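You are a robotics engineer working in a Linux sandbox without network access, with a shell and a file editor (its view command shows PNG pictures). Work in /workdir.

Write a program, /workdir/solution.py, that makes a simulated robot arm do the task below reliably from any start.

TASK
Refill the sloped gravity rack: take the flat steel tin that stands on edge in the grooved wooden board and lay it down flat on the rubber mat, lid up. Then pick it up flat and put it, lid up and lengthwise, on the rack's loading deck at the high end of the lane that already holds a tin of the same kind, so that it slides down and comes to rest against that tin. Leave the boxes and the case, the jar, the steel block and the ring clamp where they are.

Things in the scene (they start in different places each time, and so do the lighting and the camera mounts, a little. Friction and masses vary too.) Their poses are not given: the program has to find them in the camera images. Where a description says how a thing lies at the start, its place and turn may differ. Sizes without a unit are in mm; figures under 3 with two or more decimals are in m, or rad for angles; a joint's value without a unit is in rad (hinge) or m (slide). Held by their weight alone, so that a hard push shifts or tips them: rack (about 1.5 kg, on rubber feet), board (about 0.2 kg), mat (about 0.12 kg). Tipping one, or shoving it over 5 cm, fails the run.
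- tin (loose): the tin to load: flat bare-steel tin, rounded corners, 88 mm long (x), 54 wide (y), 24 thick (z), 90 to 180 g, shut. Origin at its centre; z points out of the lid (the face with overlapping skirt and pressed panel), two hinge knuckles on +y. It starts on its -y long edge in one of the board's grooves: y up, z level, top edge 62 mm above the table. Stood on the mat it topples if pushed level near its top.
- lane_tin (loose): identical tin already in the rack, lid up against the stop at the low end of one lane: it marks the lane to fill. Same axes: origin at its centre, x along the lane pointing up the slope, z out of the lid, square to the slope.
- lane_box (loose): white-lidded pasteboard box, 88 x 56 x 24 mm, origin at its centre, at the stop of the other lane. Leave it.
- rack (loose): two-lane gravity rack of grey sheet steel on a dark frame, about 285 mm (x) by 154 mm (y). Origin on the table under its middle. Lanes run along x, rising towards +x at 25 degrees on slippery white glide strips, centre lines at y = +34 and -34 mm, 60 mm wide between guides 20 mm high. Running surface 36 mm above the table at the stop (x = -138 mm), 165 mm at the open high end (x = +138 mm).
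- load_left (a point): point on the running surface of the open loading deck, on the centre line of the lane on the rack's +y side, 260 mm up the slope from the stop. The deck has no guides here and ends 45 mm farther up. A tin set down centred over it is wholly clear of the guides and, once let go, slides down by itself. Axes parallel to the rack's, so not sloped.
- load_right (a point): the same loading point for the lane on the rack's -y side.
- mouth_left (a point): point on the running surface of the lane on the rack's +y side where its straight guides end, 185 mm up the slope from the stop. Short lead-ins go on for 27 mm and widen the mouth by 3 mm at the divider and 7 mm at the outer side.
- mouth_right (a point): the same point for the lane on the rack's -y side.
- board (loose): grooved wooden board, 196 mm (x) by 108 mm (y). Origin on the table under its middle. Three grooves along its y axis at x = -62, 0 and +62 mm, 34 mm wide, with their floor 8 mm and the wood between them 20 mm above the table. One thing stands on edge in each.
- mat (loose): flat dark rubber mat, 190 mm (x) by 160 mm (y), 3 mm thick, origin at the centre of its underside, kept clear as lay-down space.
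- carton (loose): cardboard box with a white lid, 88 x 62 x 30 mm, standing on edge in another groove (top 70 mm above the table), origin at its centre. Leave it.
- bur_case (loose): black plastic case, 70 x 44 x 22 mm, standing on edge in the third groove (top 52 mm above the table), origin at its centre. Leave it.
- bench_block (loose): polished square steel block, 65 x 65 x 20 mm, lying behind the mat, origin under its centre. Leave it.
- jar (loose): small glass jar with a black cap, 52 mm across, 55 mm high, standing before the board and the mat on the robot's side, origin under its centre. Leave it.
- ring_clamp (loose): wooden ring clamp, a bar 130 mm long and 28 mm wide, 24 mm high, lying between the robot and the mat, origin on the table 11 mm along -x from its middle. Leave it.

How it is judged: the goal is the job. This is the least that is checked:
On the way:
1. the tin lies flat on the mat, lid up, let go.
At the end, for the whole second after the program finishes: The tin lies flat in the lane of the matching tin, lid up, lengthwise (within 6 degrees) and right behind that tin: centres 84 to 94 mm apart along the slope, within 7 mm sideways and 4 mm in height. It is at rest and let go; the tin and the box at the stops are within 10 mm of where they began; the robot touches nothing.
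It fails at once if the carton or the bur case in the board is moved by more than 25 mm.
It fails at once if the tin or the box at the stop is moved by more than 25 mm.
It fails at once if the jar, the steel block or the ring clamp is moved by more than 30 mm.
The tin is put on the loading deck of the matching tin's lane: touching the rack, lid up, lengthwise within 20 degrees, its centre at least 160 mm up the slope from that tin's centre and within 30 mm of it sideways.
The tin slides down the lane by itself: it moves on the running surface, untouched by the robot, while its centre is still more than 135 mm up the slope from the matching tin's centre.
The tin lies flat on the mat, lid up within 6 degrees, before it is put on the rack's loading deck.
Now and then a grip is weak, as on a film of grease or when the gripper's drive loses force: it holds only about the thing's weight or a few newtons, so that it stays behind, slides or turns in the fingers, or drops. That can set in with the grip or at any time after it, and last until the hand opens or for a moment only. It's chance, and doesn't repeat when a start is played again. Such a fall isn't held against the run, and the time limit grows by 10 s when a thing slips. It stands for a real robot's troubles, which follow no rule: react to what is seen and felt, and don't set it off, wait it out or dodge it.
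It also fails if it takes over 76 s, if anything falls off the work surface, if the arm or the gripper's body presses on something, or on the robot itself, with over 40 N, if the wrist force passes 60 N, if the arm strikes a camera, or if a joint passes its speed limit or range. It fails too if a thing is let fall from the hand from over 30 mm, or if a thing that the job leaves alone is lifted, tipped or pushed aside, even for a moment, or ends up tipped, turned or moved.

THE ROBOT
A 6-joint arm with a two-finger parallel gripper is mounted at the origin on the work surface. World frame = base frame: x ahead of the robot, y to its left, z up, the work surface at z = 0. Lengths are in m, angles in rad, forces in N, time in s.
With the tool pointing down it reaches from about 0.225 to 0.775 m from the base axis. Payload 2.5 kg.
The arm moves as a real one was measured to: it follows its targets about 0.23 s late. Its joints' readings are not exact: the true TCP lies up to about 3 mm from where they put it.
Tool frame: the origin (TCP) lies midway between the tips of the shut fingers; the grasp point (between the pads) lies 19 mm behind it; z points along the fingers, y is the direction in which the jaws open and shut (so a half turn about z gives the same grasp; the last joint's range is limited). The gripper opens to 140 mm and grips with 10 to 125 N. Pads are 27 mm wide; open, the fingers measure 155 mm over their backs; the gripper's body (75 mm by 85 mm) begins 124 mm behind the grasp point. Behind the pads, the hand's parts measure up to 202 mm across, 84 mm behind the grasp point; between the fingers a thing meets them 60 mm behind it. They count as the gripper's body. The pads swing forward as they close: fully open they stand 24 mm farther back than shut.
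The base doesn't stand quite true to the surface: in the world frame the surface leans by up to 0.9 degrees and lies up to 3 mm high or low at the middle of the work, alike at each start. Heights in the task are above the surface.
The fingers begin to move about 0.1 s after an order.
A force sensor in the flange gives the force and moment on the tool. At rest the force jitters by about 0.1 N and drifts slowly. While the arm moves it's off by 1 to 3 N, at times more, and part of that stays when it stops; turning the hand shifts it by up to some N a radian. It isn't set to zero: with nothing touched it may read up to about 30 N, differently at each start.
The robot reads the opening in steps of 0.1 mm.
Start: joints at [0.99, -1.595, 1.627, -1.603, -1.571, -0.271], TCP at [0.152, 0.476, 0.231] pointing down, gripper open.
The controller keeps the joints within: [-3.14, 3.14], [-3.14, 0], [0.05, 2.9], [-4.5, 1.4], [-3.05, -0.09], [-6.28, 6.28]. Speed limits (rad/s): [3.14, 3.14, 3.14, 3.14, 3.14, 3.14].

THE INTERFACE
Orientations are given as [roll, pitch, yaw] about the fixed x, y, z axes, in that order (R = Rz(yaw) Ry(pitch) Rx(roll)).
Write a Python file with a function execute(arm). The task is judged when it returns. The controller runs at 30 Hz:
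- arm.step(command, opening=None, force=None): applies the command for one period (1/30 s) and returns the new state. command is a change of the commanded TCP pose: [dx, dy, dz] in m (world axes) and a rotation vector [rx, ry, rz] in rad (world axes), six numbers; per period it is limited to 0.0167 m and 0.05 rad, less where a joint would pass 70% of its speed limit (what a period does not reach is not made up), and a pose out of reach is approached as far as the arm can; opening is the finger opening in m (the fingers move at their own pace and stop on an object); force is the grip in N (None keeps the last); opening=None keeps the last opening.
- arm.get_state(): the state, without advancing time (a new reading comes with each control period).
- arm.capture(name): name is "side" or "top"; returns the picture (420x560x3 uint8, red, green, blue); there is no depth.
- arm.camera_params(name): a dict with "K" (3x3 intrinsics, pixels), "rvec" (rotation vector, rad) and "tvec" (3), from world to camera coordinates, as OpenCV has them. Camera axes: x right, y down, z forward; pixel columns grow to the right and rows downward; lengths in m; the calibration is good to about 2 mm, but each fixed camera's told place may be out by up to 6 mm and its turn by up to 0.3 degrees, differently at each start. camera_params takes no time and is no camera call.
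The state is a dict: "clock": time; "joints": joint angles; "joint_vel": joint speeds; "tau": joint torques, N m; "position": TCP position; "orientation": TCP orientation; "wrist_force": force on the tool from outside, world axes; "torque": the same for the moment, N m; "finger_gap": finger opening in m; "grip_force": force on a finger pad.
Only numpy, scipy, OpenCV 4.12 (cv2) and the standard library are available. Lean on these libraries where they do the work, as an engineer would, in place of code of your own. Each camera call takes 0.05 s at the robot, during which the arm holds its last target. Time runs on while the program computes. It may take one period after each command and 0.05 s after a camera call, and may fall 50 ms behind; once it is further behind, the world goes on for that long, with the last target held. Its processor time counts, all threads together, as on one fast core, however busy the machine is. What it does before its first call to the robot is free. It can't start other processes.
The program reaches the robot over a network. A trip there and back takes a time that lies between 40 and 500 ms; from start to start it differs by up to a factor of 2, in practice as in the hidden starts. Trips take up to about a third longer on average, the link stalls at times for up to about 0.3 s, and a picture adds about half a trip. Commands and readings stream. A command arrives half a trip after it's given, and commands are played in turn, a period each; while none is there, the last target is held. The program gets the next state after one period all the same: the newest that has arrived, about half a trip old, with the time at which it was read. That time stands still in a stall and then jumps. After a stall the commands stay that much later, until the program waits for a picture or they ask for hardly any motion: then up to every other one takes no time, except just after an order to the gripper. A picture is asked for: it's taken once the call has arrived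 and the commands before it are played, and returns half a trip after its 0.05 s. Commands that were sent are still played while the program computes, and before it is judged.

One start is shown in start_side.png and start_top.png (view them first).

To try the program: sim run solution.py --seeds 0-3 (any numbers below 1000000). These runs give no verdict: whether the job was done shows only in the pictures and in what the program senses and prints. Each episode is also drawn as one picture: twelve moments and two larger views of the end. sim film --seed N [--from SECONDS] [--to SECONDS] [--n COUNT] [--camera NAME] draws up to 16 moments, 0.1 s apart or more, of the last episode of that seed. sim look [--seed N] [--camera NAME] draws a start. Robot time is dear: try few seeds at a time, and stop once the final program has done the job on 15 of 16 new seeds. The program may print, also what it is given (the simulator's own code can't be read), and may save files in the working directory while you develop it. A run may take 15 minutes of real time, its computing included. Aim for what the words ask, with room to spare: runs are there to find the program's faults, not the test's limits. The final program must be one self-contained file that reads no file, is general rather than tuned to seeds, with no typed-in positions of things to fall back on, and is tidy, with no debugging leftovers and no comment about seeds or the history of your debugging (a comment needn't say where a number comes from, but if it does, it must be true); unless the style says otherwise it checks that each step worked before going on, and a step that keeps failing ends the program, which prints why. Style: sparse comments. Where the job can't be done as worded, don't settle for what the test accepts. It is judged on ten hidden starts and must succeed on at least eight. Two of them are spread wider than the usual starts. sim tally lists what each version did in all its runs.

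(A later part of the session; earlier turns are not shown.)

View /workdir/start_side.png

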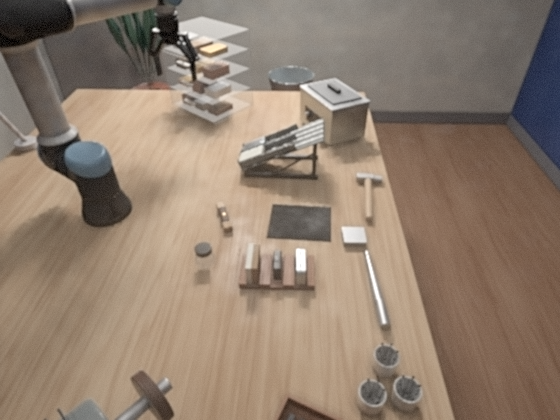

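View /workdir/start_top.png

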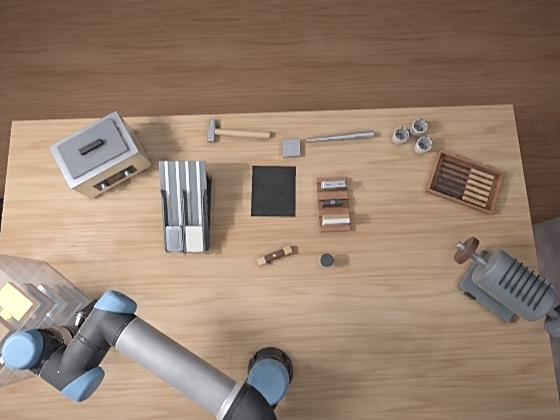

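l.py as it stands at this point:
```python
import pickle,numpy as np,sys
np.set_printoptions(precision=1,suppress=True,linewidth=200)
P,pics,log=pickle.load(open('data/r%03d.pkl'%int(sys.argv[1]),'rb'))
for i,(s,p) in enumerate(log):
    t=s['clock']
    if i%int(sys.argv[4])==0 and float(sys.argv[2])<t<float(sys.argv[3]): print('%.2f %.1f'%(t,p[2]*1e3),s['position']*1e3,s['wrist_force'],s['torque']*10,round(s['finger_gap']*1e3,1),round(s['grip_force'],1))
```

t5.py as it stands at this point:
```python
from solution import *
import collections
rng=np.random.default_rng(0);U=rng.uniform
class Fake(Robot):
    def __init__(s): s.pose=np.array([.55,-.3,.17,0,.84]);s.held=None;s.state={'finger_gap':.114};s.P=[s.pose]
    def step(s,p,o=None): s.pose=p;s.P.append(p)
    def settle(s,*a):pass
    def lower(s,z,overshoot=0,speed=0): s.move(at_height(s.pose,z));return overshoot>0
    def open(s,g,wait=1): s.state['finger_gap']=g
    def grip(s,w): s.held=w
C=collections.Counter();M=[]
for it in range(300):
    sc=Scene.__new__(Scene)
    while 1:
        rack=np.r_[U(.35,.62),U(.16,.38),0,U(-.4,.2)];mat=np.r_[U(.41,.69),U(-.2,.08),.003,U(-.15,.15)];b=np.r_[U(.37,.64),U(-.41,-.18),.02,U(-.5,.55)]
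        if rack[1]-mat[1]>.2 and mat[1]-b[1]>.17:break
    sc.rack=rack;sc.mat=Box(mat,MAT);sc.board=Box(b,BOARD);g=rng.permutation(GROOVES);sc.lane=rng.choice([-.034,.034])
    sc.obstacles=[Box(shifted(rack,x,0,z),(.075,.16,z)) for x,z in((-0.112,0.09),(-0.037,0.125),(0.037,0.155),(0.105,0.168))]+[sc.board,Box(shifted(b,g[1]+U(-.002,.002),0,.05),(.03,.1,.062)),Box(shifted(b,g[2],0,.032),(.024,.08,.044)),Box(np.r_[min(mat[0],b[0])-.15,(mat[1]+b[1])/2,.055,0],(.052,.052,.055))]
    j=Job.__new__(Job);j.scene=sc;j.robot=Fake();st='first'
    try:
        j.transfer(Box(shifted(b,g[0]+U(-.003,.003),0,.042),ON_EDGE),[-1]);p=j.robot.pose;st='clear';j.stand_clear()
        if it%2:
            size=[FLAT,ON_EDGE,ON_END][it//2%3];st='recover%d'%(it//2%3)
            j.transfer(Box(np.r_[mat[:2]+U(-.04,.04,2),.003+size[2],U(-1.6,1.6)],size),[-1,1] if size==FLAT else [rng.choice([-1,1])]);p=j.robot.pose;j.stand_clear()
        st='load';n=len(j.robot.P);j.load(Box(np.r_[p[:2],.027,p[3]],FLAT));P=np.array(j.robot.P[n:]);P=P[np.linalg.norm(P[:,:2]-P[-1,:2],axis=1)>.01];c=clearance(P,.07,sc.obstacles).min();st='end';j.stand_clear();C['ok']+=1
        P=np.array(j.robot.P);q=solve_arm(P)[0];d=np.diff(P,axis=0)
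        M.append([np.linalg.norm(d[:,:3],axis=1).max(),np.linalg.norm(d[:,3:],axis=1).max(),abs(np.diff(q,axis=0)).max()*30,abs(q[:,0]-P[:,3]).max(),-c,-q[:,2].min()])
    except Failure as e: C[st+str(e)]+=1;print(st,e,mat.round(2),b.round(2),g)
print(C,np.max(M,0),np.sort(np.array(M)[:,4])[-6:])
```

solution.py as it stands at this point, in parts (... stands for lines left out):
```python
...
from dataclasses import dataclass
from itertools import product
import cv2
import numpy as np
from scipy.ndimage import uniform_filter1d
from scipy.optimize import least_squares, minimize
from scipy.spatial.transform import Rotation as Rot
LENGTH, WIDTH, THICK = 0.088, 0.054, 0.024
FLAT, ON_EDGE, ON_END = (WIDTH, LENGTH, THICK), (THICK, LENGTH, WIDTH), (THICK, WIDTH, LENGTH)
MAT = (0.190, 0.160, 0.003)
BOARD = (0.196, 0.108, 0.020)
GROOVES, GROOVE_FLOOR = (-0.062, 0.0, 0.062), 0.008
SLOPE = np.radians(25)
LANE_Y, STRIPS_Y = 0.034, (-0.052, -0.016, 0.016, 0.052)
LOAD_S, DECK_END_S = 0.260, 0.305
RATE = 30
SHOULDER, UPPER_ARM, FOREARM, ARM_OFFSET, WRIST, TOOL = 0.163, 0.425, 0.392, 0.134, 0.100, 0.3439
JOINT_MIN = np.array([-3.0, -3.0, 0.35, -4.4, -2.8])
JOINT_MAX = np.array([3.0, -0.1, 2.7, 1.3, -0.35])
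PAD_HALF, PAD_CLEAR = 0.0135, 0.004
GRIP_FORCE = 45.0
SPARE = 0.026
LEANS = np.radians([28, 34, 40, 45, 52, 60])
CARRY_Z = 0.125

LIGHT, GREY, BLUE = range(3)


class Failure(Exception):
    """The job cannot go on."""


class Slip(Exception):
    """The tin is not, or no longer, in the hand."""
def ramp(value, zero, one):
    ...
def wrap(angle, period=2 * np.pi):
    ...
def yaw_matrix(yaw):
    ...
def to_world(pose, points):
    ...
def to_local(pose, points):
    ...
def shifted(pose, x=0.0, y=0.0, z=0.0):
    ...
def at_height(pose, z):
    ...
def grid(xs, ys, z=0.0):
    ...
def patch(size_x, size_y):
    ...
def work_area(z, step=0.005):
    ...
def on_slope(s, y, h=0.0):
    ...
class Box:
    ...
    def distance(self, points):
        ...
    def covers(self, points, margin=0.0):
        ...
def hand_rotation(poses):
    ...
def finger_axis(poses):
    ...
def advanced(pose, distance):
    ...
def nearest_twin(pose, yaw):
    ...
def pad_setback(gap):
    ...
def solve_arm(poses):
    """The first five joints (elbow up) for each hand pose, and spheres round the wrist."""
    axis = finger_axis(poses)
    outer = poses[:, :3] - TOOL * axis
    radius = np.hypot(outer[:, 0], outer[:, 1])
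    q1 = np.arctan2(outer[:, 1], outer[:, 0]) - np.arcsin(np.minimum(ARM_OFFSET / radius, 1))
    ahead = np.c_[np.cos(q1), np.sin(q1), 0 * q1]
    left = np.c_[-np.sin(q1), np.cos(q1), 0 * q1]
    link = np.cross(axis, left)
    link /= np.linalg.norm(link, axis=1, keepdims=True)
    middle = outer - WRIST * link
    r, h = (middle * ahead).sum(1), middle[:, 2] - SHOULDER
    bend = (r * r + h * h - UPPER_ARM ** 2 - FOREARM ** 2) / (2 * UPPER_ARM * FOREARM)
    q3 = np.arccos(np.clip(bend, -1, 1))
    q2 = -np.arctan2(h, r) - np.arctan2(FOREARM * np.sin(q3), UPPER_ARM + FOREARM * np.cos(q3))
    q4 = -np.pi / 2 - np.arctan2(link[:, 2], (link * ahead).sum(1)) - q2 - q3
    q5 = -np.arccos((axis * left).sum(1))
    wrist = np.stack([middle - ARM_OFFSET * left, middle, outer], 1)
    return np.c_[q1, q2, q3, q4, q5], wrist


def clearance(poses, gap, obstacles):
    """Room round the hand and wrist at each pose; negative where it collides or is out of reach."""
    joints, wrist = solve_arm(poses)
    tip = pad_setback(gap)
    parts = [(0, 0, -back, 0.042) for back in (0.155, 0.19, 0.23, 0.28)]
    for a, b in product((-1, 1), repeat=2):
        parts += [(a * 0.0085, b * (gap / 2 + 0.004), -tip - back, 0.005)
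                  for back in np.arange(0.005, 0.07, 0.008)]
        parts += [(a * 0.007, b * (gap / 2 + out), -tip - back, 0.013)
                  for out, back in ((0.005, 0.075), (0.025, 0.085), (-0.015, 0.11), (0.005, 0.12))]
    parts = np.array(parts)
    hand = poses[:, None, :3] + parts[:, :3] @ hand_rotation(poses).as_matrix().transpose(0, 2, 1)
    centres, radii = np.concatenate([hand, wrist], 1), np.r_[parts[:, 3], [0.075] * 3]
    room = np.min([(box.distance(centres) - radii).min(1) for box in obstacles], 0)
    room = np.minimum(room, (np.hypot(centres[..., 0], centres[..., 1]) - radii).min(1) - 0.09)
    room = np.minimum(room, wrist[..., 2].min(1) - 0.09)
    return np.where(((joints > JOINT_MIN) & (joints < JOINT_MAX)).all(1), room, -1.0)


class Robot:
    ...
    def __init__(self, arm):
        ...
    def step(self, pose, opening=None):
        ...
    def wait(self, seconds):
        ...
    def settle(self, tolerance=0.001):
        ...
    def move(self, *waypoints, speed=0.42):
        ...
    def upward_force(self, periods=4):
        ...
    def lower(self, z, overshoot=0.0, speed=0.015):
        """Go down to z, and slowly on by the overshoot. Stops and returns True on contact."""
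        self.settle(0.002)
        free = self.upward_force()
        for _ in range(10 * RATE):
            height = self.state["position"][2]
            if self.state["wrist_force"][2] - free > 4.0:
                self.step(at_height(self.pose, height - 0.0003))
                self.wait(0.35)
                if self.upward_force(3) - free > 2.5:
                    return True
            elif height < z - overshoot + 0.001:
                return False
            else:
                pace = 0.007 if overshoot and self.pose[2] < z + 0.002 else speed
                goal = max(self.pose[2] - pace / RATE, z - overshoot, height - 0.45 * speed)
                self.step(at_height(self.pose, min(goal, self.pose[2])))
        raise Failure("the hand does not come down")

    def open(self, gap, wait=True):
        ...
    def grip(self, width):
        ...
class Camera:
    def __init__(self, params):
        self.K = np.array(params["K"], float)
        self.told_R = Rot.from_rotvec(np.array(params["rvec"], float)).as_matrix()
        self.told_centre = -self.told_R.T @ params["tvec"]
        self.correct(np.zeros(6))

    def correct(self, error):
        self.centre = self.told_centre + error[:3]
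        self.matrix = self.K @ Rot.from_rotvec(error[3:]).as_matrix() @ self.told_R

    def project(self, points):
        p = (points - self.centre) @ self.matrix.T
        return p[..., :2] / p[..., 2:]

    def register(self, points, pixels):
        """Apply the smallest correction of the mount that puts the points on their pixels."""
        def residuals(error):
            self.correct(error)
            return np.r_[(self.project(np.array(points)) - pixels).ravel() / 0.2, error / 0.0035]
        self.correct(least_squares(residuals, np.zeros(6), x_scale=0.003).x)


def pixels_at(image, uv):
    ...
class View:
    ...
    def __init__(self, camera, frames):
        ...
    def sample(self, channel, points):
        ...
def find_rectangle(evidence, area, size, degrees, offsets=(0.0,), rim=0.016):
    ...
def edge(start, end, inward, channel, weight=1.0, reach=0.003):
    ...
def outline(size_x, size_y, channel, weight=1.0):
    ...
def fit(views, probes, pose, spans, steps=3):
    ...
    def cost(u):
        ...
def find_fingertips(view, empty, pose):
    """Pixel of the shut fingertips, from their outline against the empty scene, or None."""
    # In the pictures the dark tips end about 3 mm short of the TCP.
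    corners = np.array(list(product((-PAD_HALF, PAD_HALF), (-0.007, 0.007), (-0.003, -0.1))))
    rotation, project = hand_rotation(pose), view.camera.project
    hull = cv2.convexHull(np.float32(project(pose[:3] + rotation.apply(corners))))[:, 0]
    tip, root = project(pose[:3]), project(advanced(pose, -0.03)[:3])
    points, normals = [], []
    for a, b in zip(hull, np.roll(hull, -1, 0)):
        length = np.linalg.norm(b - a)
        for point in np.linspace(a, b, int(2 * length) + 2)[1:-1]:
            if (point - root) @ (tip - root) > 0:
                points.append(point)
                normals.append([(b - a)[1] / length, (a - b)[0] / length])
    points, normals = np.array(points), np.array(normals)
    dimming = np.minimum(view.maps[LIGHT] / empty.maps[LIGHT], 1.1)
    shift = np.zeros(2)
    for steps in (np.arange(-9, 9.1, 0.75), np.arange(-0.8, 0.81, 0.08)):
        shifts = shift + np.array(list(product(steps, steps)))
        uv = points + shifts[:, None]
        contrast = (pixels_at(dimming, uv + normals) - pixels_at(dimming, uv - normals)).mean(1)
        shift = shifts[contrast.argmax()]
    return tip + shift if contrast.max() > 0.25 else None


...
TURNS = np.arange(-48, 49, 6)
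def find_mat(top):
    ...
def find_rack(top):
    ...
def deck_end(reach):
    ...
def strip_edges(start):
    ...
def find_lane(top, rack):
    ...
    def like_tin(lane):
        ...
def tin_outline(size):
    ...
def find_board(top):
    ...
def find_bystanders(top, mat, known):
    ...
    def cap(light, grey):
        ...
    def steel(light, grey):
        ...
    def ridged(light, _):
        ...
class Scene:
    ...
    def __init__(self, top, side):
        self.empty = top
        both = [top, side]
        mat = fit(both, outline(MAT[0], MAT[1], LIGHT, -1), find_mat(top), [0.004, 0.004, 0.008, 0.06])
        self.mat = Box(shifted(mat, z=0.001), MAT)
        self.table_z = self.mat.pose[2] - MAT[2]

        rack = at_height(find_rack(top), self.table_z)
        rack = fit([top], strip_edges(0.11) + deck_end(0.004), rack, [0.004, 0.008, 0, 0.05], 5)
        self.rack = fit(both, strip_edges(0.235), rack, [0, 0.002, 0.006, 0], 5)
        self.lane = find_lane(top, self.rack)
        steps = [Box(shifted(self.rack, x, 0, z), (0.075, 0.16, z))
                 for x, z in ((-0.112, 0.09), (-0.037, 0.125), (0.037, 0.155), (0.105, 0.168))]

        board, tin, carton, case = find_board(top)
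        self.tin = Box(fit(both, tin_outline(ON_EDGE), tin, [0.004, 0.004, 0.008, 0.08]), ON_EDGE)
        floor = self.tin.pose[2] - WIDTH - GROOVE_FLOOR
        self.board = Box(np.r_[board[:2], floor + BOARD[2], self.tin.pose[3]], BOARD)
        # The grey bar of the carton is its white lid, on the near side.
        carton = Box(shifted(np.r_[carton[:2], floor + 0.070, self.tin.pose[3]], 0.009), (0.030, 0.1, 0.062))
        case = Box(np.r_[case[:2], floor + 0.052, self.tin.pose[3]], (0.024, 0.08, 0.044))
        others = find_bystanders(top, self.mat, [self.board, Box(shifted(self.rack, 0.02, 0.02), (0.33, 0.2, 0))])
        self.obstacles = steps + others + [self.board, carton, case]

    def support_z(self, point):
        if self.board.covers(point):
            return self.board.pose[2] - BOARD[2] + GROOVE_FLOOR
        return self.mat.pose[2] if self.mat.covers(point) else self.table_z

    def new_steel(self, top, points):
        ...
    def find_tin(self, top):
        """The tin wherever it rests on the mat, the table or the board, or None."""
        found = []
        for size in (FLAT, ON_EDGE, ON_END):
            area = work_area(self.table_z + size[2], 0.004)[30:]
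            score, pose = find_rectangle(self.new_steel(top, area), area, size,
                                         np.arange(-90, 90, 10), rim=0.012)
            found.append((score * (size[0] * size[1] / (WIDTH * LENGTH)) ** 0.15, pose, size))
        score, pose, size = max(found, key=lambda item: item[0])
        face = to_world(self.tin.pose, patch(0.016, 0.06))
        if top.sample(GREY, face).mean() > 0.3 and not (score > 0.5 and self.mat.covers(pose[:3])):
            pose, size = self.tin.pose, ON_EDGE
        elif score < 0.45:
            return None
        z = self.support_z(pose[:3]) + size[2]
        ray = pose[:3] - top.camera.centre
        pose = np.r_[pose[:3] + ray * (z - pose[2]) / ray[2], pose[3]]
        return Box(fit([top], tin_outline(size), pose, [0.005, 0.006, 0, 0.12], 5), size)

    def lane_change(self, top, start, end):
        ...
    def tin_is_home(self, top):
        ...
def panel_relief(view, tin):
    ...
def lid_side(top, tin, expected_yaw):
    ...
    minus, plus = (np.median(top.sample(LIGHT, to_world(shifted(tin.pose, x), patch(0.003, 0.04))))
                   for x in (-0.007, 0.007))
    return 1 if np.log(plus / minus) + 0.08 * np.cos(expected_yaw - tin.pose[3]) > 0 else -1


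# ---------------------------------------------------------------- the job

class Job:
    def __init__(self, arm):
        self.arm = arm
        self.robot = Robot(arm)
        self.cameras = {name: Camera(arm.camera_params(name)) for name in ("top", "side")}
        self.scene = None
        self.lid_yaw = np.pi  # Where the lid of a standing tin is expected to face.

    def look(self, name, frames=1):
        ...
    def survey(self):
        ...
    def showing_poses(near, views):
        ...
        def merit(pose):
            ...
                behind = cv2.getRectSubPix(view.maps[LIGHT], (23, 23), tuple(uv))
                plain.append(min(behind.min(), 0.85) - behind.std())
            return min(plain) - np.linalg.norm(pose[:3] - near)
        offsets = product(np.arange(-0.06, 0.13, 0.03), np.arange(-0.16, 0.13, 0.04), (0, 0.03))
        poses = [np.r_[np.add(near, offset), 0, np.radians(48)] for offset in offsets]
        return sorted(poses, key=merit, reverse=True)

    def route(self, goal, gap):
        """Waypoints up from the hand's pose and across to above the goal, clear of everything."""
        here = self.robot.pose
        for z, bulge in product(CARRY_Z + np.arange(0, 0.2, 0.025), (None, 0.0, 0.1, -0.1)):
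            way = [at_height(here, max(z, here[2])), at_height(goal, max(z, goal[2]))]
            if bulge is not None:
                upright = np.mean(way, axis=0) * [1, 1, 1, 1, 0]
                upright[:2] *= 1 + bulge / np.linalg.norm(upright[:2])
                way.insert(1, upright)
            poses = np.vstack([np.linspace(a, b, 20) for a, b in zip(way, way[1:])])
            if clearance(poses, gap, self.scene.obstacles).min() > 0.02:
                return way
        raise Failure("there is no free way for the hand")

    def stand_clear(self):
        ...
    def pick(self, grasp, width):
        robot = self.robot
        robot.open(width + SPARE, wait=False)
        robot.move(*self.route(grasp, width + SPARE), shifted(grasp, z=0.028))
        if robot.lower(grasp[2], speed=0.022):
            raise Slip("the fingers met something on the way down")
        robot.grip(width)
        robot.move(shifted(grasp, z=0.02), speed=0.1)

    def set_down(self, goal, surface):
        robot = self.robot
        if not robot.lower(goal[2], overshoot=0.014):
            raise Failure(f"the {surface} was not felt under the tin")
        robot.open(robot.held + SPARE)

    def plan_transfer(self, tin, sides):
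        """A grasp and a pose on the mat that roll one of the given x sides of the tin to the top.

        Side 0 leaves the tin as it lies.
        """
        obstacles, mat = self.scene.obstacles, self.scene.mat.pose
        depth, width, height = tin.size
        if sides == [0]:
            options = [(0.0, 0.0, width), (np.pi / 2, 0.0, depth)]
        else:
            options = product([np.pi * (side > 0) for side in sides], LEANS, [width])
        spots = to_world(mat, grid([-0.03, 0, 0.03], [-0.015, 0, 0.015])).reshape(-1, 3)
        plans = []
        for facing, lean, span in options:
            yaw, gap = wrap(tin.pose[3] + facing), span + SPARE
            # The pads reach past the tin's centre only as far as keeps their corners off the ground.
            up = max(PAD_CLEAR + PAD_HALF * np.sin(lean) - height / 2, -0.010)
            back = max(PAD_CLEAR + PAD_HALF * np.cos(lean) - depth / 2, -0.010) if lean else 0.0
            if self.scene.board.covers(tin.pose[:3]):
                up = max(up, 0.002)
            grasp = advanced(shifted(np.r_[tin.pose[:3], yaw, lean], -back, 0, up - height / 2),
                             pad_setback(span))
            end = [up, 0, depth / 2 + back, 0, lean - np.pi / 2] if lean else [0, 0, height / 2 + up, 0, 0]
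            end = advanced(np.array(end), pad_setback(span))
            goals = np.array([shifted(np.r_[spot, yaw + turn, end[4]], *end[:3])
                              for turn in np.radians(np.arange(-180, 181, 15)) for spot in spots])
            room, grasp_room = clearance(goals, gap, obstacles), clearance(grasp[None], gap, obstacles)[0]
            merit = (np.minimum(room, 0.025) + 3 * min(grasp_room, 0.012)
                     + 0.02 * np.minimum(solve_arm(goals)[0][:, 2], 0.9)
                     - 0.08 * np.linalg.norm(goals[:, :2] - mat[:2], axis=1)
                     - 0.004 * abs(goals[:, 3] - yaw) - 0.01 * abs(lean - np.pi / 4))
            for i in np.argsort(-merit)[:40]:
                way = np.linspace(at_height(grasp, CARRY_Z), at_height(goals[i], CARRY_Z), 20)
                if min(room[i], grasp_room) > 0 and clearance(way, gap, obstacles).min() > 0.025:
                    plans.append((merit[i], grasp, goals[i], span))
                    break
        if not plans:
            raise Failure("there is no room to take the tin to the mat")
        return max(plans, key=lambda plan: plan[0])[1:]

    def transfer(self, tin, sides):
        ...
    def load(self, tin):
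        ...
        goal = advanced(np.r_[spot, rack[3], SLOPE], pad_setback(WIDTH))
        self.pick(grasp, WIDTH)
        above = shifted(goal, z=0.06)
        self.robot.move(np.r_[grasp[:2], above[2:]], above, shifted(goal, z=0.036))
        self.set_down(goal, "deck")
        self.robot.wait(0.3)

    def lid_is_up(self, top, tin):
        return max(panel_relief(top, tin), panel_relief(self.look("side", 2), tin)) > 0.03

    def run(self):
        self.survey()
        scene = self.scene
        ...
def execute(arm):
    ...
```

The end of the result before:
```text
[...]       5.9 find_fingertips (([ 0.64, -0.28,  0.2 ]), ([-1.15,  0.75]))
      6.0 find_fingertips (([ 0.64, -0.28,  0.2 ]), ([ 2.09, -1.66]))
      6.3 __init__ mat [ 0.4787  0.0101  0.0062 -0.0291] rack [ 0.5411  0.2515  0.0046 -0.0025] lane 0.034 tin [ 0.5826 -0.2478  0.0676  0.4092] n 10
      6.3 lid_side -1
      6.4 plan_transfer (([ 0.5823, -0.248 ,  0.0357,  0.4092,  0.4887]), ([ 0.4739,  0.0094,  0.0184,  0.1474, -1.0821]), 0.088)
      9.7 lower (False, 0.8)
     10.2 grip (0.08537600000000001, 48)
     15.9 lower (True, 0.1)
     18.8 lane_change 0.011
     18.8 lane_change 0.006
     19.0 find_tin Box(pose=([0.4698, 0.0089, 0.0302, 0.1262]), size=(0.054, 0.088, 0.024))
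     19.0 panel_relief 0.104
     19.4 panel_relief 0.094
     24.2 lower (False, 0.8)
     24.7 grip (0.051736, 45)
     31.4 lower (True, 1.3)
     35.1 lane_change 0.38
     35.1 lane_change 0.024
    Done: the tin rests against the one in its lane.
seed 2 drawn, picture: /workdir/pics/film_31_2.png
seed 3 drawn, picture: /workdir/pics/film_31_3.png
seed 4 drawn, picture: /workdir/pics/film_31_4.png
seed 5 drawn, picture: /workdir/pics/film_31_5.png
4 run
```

```bash
cd /workdir; python3 l.py 4 26 43 8; sim film --seed 4 --from 27 --to 43 --n 12 --camera side; cat > f.py <<'E'
from solution import *
import pickle,sys
o=[]
for s in sys.argv[1:]:
    P,pics,log=pickle.load(open('data/r%03d.pkl'%int(s),'rb'))
    C={n:Camera(P[n]) for n in P};E={'top':View(C['top'],[p[3] for p in pics[:2]]),'side':View(C['side'],[p[3] for p in pics[2:4]])}
    row=[]
    for n,t,pose,im in pics[4:8]:
        u=find_fingertips(View(C[n],[im]),E[n],pose);u0=C[n].project(pose[:3]);c=np.round(u0)
        if u is None:u=u0
        cr=cv2.resize(cv2.getRectSubPix(im,(37,37),tuple(c)),None,fx=6,fy=6,interpolation=cv2.INTER_CUBIC)
        k=C[n].project(pose[:3]+hand_rotation(pose).apply(list(product((-PAD_HALF, PAD_HALF), (-0.007, 0.007), (-0.003, -0.035)))))+u-u0
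        cv2.polylines(cr,[cv2.convexHull(np.int32(((k-c+18.5)*6-.5)*16))],True,(0,255,0),1,cv2.LINE_AA,4);row.append(cr)
    o.append(np.hstack(row))
if len(o)%2:o.append(o[0]*0)
cv2.imwrite('a.png',np.vstack([np.hstack(o[i:i+2]) for i in range(0,len(o),2)])[...,::-1])
E
python3 f.py 0 1 2 3 4 5 6 7
```

View /workdir/a.png

```text
26.03 2.9 [671.1 -86.6   3.3] [-7.5  4.1  1.9] [ 2.4  3.1 -0.4] 51.9 47.2
26.30 8.3 [671.1 -86.6   3.3] [-7.1  4.2  0.9] [2.3 0.9 0.2] 51.9 47.2
26.56 21.3 [670.6 -86.5   6.9] [-7.5  3.1 -4.9] [ 1.   1.8 -0.3] 51.9 46.7
26.83 41.1 [670.7 -86.5  18.3] [-7.5  3.7 -4.6] [ 1.1  1.8 -0.4] 51.9 46.7
27.10 130.0 [670.7 -86.7  38. ] [-7.7  3.5 -6.1] [ 1.3  2.  -0.5] 51.9 46.6
27.37 203.1 [672.1 -86.4 111.9] [-8.   4.8 -5.6] [ 2.6  6.7 -0.7] 52.0 44.5
27.63 210.4 [669.  -57.1 186.8] [-10.1  -0.3  -4.1] [ 1.3 11.2 -1.4] 52.0 44.5
27.90 205.0 [660.6  31.8 207.4] [-9.7  2.8 -4. ] [ 3.5 12.9 -0.9] 52.0 44.5
28.16 187.5 [650.9 129.2 205.8] [-9.6  4.4 -5.7] [ 5.8 12.8  0.2] 52.0 44.5
28.43 186.4 [644.3 181.  191.5] [-8.3  3.8 -4.9] [ 5.2 13.2  0. ] 52.0 44.5
28.70 186.4 [643.1 188.8 186.7] [-9.   2.5 -4.8] [ 4.  12.8 -0.5] 52.0 44.5
28.97 183.9 [643.  189.6 186.2] [-9.1  2.6 -5. ] [ 4.  12.9 -0.6] 52.0 44.5
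29.23 179.9 [643.  189.7 184.2] [-9.2  3.2 -5.4] [ 4.  12.8 -0.5] 52.0 44.5
29.50 175.9 [643.  189.7 180.4] [-9.2  3.  -5.6] [ 4.  13.1 -0.6] 52.0 44.5
29.77 171.9 [643.  189.7 176.5] [-9.2  2.5 -5.4] [ 4.  12.9 -0.5] 52.0 44.5
30.02 167.9 [643.  189.7 172.6] [-8.7  2.3 -4.9] [ 4.  12.8 -0.5] 52.0 44.5
30.30 163.9 [643.  189.7 168.5] [-8.5  3.6 -5.3] [ 4.2 12.8 -0.5] 52.0 44.5
30.57 159.9 [643.  189.7 164.5] [-8.5  3.6 -5.2] [ 4.4 12.8 -0.4] 52.0 44.5
30.82 155.9 [643.  189.7 160.6] [-8.9  3.4 -5. ] [ 4.2 12.8 -0.5] 52.0 44.5
31.10 152.2 [643.  189.7 156.5] [-8.4  3.2 -5.6] [ 4.1 12.8 -0.7] 52.0 44.5
31.37 150.3 [643.  189.7 152.7] [-9.2  2.8 -5.3] [ 3.9 13.  -0.6] 52.0 44.5
31.63 148.4 [643.  189.7 150.5] [-9.1  2.6 -5. ] [ 3.9 13.  -0.6] 52.0 44.5
31.90 149.4 [643.3 189.7 149.3] [-11.5   2.1   0.7] [ 1.8 11.7 -1.5] 52.1 44.5
32.17 149.4 [643.1 189.7 149. ] [-9.9  2.6 -4.2] [ 3.9 12.2 -0.3] 52.1 44.1
32.43 148.3 [643.  189.7 149.1] [-9.3  2.3 -5. ] [ 3.9 13.1 -0.5] 52.1 43.9
32.70 148.7 [643.2 189.7 148.8] [-12.3   2.5   1.1] [ 2.2 13.7 -1.3] 52.1 44.5
32.97 148.7 [643.2 189.8 148.3] [-10.4   3.   -2.7] [ 4.4 11.4 -0.3] 52.1 44.8
33.23 148.0 [643.  189.7 148.4] [-9.5  2.7 -4.7] [ 4.1 12.7 -0.6] 52.1 44.6
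33.50 146.1 [643.1 189.7 148.3] [-12.9   2.8  -0.2] [ 3.2 15.1 -1.1] 52.1 45.1
33.77 148.0 [643.4 189.8 147.5] [-10.5   2.9  -0.4] [ 3.8 10.2 -0.5] 52.1 44.4
34.03 147.7 [643.  189.7 147.6] [-9.5  3.  -4.5] [ 4.1 12.6 -0.5] 52.1 44.0
34.30 145.9 [643.1 189.7 147.6] [-10.9   2.4  -2.3] [ 3.6 14.  -0.7] 52.1 44.2
34.57 147.2 [643.4 189.7 146.8] [-11.4   2.7   1.1] [ 2.8 10.  -0.8] 52.1 45.1
34.83 147.2 [643.1 189.7 146.9] [-9.3  3.  -4.7] [ 4.1 12.3 -0.4] 52.1 44.7
35.10 145.6 [643.  189.7 146.9] [-9.2  3.1 -4.7] [ 4.  12.9 -0.5] 52.1 44.7
35.37 146.5 [643.3 189.7 146.4] [-11.7   2.4   0.7] [ 2.  11.  -1.3] 52.2 44.5
35.63 146.5 [643.1 189.7 146.1] [-9.5  3.2 -4.1] [ 4.2 12.  -0.4] 52.2 44.1
35.90 145.3 [643.  189.7 146.2] [-9.4  2.9 -5. ] [ 4.2 12.9 -0.6] 52.2 44.0
36.17 145.8 [643.2 189.7 145.9] [-11.6   2.4   0.2] [ 2.4 13.3 -1.4] 52.2 44.6
36.43 145.8 [643.2 189.8 145.4] [-9.4  3.4 -3.2] [ 4.4 11.  -0.2] 52.2 44.9
36.70 145.1 [643.  189.7 145.5] [-8.7  3.1 -5.5] [ 4.2 12.5 -0.4] 52.2 44.7
36.97 143.2 [643.1 189.7 145.3] [-11.8   3.   -0.6] [ 3.3 14.8 -1.1] 52.2 44.5
37.23 145.0 [643.3 189.7 144.6] [-10.2   3.3  -1.6] [ 3.9 10.3 -0.4] 52.2 44.4
37.50 144.8 [643.  189.7 144.7] [-8.5  3.2 -5.7] [ 4.3 12.5 -0.4] 52.2 44.0
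37.77 142.9 [643.  189.7 144.7] [-8.6  3.3 -5.3] [ 4.1 12.8 -0.6] 52.2 44.0
38.03 144.2 [643.3 189.7 144.2] [-11.1   3.1  -0. ] [ 2.3 11.  -1.2] 52.2 44.8
38.30 144.2 [643.2 189.8 143.3] [-9.4  2.6 -3.8] [ 4.2 11.6 -0.2] 52.2 45.5
38.57 143.3 [643.  189.7 143.8] [-8.5  2.3 -5.6] [ 4.  12.7 -0.6] 52.3 44.5
38.83 141.4 [643.1 189.7 143.3] [-10.8   2.7  -2.7] [ 3.7 13.9 -0.8] 52.3 44.4
39.10 143.0 [643.4 189.7 142.4] [-10.    2.9   0.6] [ 3.2  9.6 -0.7] 52.3 44.5
39.37 143.0 [643.  189.7 142.5] [-8.5  3.  -5.1] [ 4.2 12.4 -0.5] 52.3 44.0
39.63 141.3 [643.  189.7 142.6] [-8.5  3.1 -5.3] [ 4.  12.5 -0.6] 52.3 43.9
39.90 142.1 [643.3 189.7 142.1] [-11.1   3.    0.7] [ 2.2 11.6 -1.3] 52.3 44.7
40.17 142.1 [643.1 189.7 141.8] [-9.1  3.7 -4.2] [ 4.5 11.9 -0.3] 52.3 44.7
40.43 141.0 [643.  189.7 141.9] [-8.6  3.  -4.8] [ 4.2 12.6 -0.5] 52.3 44.6
40.70 139.1 [643.2 189.8 141.7] [-11.9   3.2   0.5] [ 3.  14.6 -1.2] 52.3 45.1
40.97 141.5 [643.4 189.8 140.8] [-10.2   3.4   0.2] [ 3.8 10.3 -0.4] 52.4 44.5
41.23 141.0 [643.  189.7 141. ] [-8.9  2.9 -5.3] [ 4.  12.6 -0.6] 52.4 43.5
41.49 139.1 [643.1 189.7 140.9] [-10.1   2.9  -3. ] [ 3.6 13.7 -0.8] 52.4 43.7
41.77 140.6 [643.4 189.9 140.6] [-13.5   3.    4.4] [ 3.8 14.  -0.7] 52.4 47.8
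42.03 140.6 [643.2 189.8 140.7] [-10.1   3.2  -1.2] [ 5.2 11.6  0.3] 52.4 43.8
42.30 140.6 [643.1 189.7 140.6] [-9.1  2.7 -3.4] [ 3.3 10.6 -0.6] 68.6 0.0
42.57 140.6 [643.1 189.7 140.6] [-8.6  2.8 -3.5] [ 3.3 10.6 -0.6] 80.0 0.0
42.83 151.4 [643.1 189.7 140.6] [-8.5  2.5 -3.6] [ 3.2 10.4 -0.5] 80.0 0.0
picture: /workdir/pics/part_1_4.png
```

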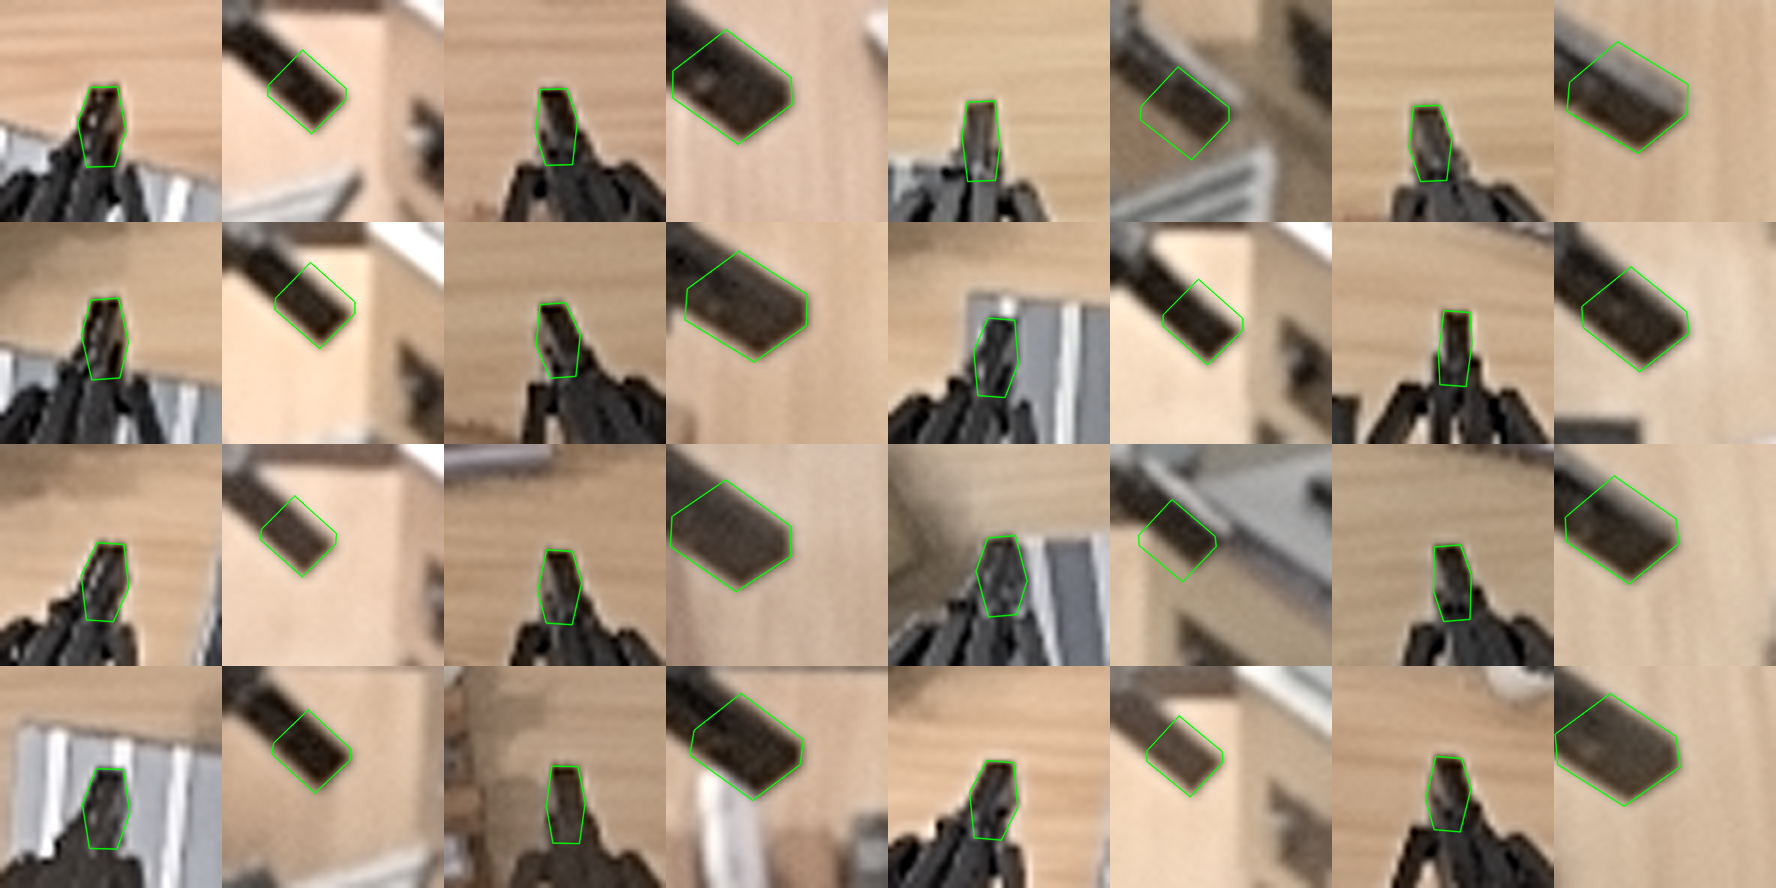

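```bash
cd /workdir; cp solution.py old.py; cp ph.py p3.py; cat >> p3.py <<'E'
rep("""    dimming = np""","""    if view.camera.is_oblique:
        # The upper face of the tips may catch the light, so only the shaded edges count.
        shaded = normals[:, 1] > 0.2
        points, normals = points[shaded] - BLUR * normals[shaded], normals[shaded]
    dimming = np""")
rep("LIGHT, GREY, BLUE = range(3)\n","LIGHT, GREY, BLUE = range(3)\nBLUR = 0.0\n")
rep("        self.correct(np.zeros(6))\n","        self.is_oblique = abs(self.told_R[2, 2]) < 0.8\n        self.correct(np.zeros(6))\n")
rep("        free = self.upward_force()\n","        free, touched = self.upward_force(), np.inf\n")
rep("""                if self.upward_force(3) - free > 2.5:
                    return True
""","""                # A weak grip gives way, so a second touch at the same height counts too.
                if self.upward_force(3) - free > 2.5 or touched - height < 0.002:
                    return True
                touched = height
""")
rep("""    wrist = np.stack([middle - ARM_OFFSET * left, middle, outer], 1)
    return np.c_[q1, q2, q3, q4, q5], wrist
""","""    wrist = np.stack([middle - ARM_OFFSET * left, middle, outer], 1)
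    shoulder = ARM_OFFSET * left + [0, 0, SHOULDER]
    rising = ahead * np.cos(q2)[:, None] - np.outer(np.sin(q2), [0, 0, 1])
    upper_arm = np.stack([shoulder + along * rising for along in np.arange(0, 0.4, 0.07)], 1)
    return np.c_[q1, q2, q3, q4, q5], wrist, upper_arm
""")
rep("and spheres round the wrist.","and points along wrist and upper arm.")
rep("joints, wrist = solve_arm(poses)","joints, wrist, upper_arm = solve_arm(poses)")
rep("[0.075] * 3","[0.065] * 3")
rep("""- radii).min(1) - 0.09)
""","""- radii).min(1) - 0.065)
    room = np.minimum(room, np.linalg.norm(wrist[:, :, None] - upper_arm[:, None], axis=-1).min((1, 2)) - 0.12)
""")
rep("2.7, 1.3","2.8, 1.3")
rep("[28, 34, 40, 45, 52, 60]","[23, 28, 34, 40, 45, 52, 60]")
rep("""        self.table_z = self.mat.pose[2] - MAT[2]
""","")
rep("at_height(find_rack(top), self.table_z)","at_height(find_rack(top), self.mat.pose[2] - MAT[2])")
rep("""        self.tin = Box(fit(both, tin_outline(ON_EDGE), tin, [0.004, 0.004, 0.008, 0.08]), ON_EDGE)
""","""        tin = top.camera.slid_to(tin, self.table_z(tin) + GROOVE_FLOOR + WIDTH)
        self.tin = Box(fit(both, tin_outline(ON_EDGE), tin, [0.004, 0.003, 0.002, 0.08]), ON_EDGE)
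""")
rep("""    def register(self""",'''    def slid_to(self, pose, z):
        """The pose moved along its line of sight to the height z."""
        ray = pose[:3] - self.centre
        return np.r_[pose[:3] + ray * (z - pose[2]) / ray[2], pose[3]]

    def register(self''')
rep("""        z = self.support_z(pose[:3]) + size[2]
        ray = pose[:3] - top.camera.centre
        pose = np.r_[pose[:3] + ray * (z - pose[2]) / ray[2], pose[3]]
""","""        pose = top.camera.slid_to(pose, self.support_z(pose[:3]) + size[2])
""")
rep("""    def support_z""","""    def table_z(self, point):
        _, y, z = self.mat.pose[:3] - [0, 0, MAT[2]]
        lean = np.clip((self.rack[2] - z) / (self.rack[1] - y), -0.016, 0.016)
        return z + lean * (point[1] - y)

    def support_z""")
rep("else self.table_z\n","else self.table_z(point)\n")
rep("work_area(self.table_z + size[2], 0.004)","work_area(self.mat.pose[2] + size[2], 0.004)")
between("    def route(","    def set_down",'''    def find_route(self, start, goal, gap):
        """Waypoints from above the start to above the goal, clear of everything, or None."""
        for z, bulge in product(CARRY_Z + np.arange(0, 0.2, 0.035), (None, 0.0, 0.1, -0.1)):
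            way = [at_height(start, max(z, start[2])), at_height(goal, max(z, goal[2]))]
            if bulge is not None:
                upright = np.mean(way, axis=0) * [1, 1, 1, 1, 0]
                upright[:2] *= 1 + bulge / np.linalg.norm(upright[:2])
                way.insert(1, upright)
            poses = np.vstack([np.linspace(a, b, 20) for a, b in zip(way, way[1:])])
            room = clearance(poses, gap, self.scene.obstacles)
            if room.min() >= np.clip(min(room[0], room[-1]) - 0.002, 0.0, 0.025 if z == CARRY_Z else 0.02):
                return way
        return None

    def travel(self, goal, gap):
        way = self.find_route(self.robot.pose, goal, gap)
        if way is None:
            raise Failure("there is no free way for the hand")
        self.robot.move(*way, goal)

    def stand_clear(self):
        self.travel(out_of_view(self.robot.pose), self.robot.state["finger_gap"])
        self.robot.settle(0.02)

    def pick(self, grasp, width):
        robot = self.robot
        robot.open(width + SPARE, wait=False)
        self.travel(shifted(grasp, z=0.028), width + SPARE)
        if robot.lower(grasp[2], speed=0.022) and robot.pose[2] > grasp[2] + 0.004:
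            raise Slip("the fingers met something on the way down")
        robot.grip(width)
        robot.move(shifted(grasp, z=0.02), speed=0.1)

''')
rep("""            room = clearance(poses, gap, self.scene.obstacles)
            if room.min() >= np.clip(min(room[0], room[-1]) - 0.002, 0.0, 0.025 if z == CARRY_Z else 0.02):
""","""            if clearance(poses, gap, self.scene.obstacles, margin=0.02).min() > 0:
""")
rep("""        if robot.lower(grasp[2], speed=0.022) and robot.pose[2] > grasp[2] + 0.004:
            raise Slip("the fingers met something on the way down")
""","""        if robot.lower(grasp[2], speed=0.022):
            raise Slip("the fingers met something on the way down")
""")
rep("def clearance(poses, gap, obstacles):","def clearance(poses, gap, obstacles, margin=0.0):")
rep("for box in obstacles], 0)\n","for box in obstacles], 0) - margin\n")
rep("class Job:\n",'''def out_of_view(pose):
    """Where the hand waits while the cameras look, turned little from the given pose."""
    return np.array([0.17, -0.32, 0.2, np.clip(pose[3], -2.2, 1.2), 0.0])


class Job:
''')
between("            for i in np.argsort(-merit)[:40]","    def lid_is_up",'''            best = merit.reshape(-1, len(spots)).argmax(1) + np.arange(0, len(goals), len(spots))
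            plans += [(merit[i], grasp, goals[i], span) for i in best if min(room[i], grasp_room) > 0]
        for _, grasp, goal, span in sorted(plans, key=lambda plan: -plan[0])[:60]:
            twin = nearest_twin(grasp, (grasp[3] - goal[3]) / 3)
            end = nearest_twin(goal, goal[3] + twin[3] - grasp[3])
            stops = [self.robot.pose, twin, end, out_of_view(end)]
            if all(self.find_route(a, b, span + SPARE) for a, b in zip(stops, stops[1:])):
                return twin, end, span
        raise Failure("there is no room to take the tin to the mat")

    def transfer(self, tin, sides):
        grasp, goal, span = self.plan_transfer(tin, sides)
        self.pick(grasp, span)
        self.travel(shifted(goal, z=0.026), span)
        self.lid_yaw = goal[3] + np.pi * (goal[4] < 0)
        self.touch_down(goal, "mat")
        self.robot.open(span + SPARE)

    def load(self, tin):
        robot, rack, lane, tip_height = self.robot, self.scene.rack, self.scene.lane, 0.005
        tips = np.r_[tin.pose[:2], tin.pose[2] - THICK + tip_height, tin.pose[3] + np.pi / 2, 0.0]
        grasp = nearest_twin(advanced(tips, pad_setback(WIDTH)), rack[3])
        # The lead-ins are wider at the outer side.
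        spot = to_world(rack, on_slope(LOAD_S, lane + np.copysign(0.001, lane), tip_height))
        goal = advanced(np.r_[spot, rack[3], SLOPE], pad_setback(WIDTH))
        above = shifted(goal, z=0.06)
        raised = np.r_[grasp[:2], above[2:]]
        self.pick(grasp, WIDTH)
        robot.move(raised, above, shifted(goal, z=0.036))
        self.touch_down(goal, "deck")
        if robot.pose[2] > goal[2] + 0.016:
            print("The tin has turned in the fingers: taking it back to the mat.")
            robot.move(above, raised, shifted(grasp, z=0.045))
            self.touch_down(grasp, "mat")
        robot.open(WIDTH + SPARE)
        robot.wait(0.3)

''')
between("    def set_down","    def plan_transfer",'''    def touch_down(self, goal, surface):
        if not self.robot.lower(goal[2], overshoot=0.014):
            raise Failure(f"the {surface} was not felt under the tin")

''')
open('solution.py','w').write(s)
E
python3 p3.py; sed -i 's/axis=1)>.01\]/axis=1)>.03]/' t5.py; python3 t5.py; cat > t6.py <<'E'
from solution import *
import old,pickle,glob
for f in sorted(glob.glob('data/r*.pkl')):
    P,pics,log=pickle.load(open(f,'rb'))
    C=Camera(P['side']);E=View(C,[p[3] for p in pics[2:4]]);r=[]
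    for n,t,pose,im in pics[5:8:2]:
        v=View(C,[im]);d=find_fingertips(v,E,pose)-old.find_fingertips(v,E,pose);a=C.project(pose[:3])-C.project(advanced(pose,-.01)[:3]);a/=np.linalg.norm(a)
        r+=[d@a,d@[-a[1],a[0]]]
    print(f,np.round(r,2))
E
python3 t6.py
```

View /workdir/pics/part_1_4.png

```text
recover1 there is no room to take the tin to the mat [ 0.62  0.06  0.   -0.03] [ 0.47 -0.29  0.02 -0.25] [ 0.062  0.    -0.062]
first there is no room to take the tin to the mat [0.48 0.07 0.   0.05] [ 0.4  -0.23  0.02 -0.47] [-0.062  0.     0.062]
recover2 there is no room to take the tin to the mat [ 0.69  0.02  0.   -0.01] [ 0.43 -0.36  0.02 -0.47] [ 0.062  0.    -0.062]
Counter({'ok': 297, 'recover1there is no room to take the tin to the mat': 1, 'firstthere is no room to take the tin to the mat': 1, 'recover2there is no room to take the tin to the mat': 1}) [ 0.01399987  0.04499994  1.46123036  2.66126119 -0.02362718 -0.55946658] [-0.03237554 -0.03081115 -0.03019431 -0.02904787 -0.02719446 -0.02362718]
data/r000.pkl [ 0.04 -0.93  0.36 -1.05]
data/r001.pkl [ 0.31 -3.32  0.25 -0.43]
data/r002.pkl [-0.   -0.53  0.38 -1.12]
data/r003.pkl [-0.03 -0.44  0.2  -0.91]
data/r004.pkl [ 0.05 -0.47  0.32 -0.85]
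data/r005.pkl [ 0.17 -2.99  0.22 -0.58]
data/r006.pkl [ 0.1  -1.    0.29 -1.14]
data/r007.pkl [-0.01 -0.65  0.47 -0.96]
```

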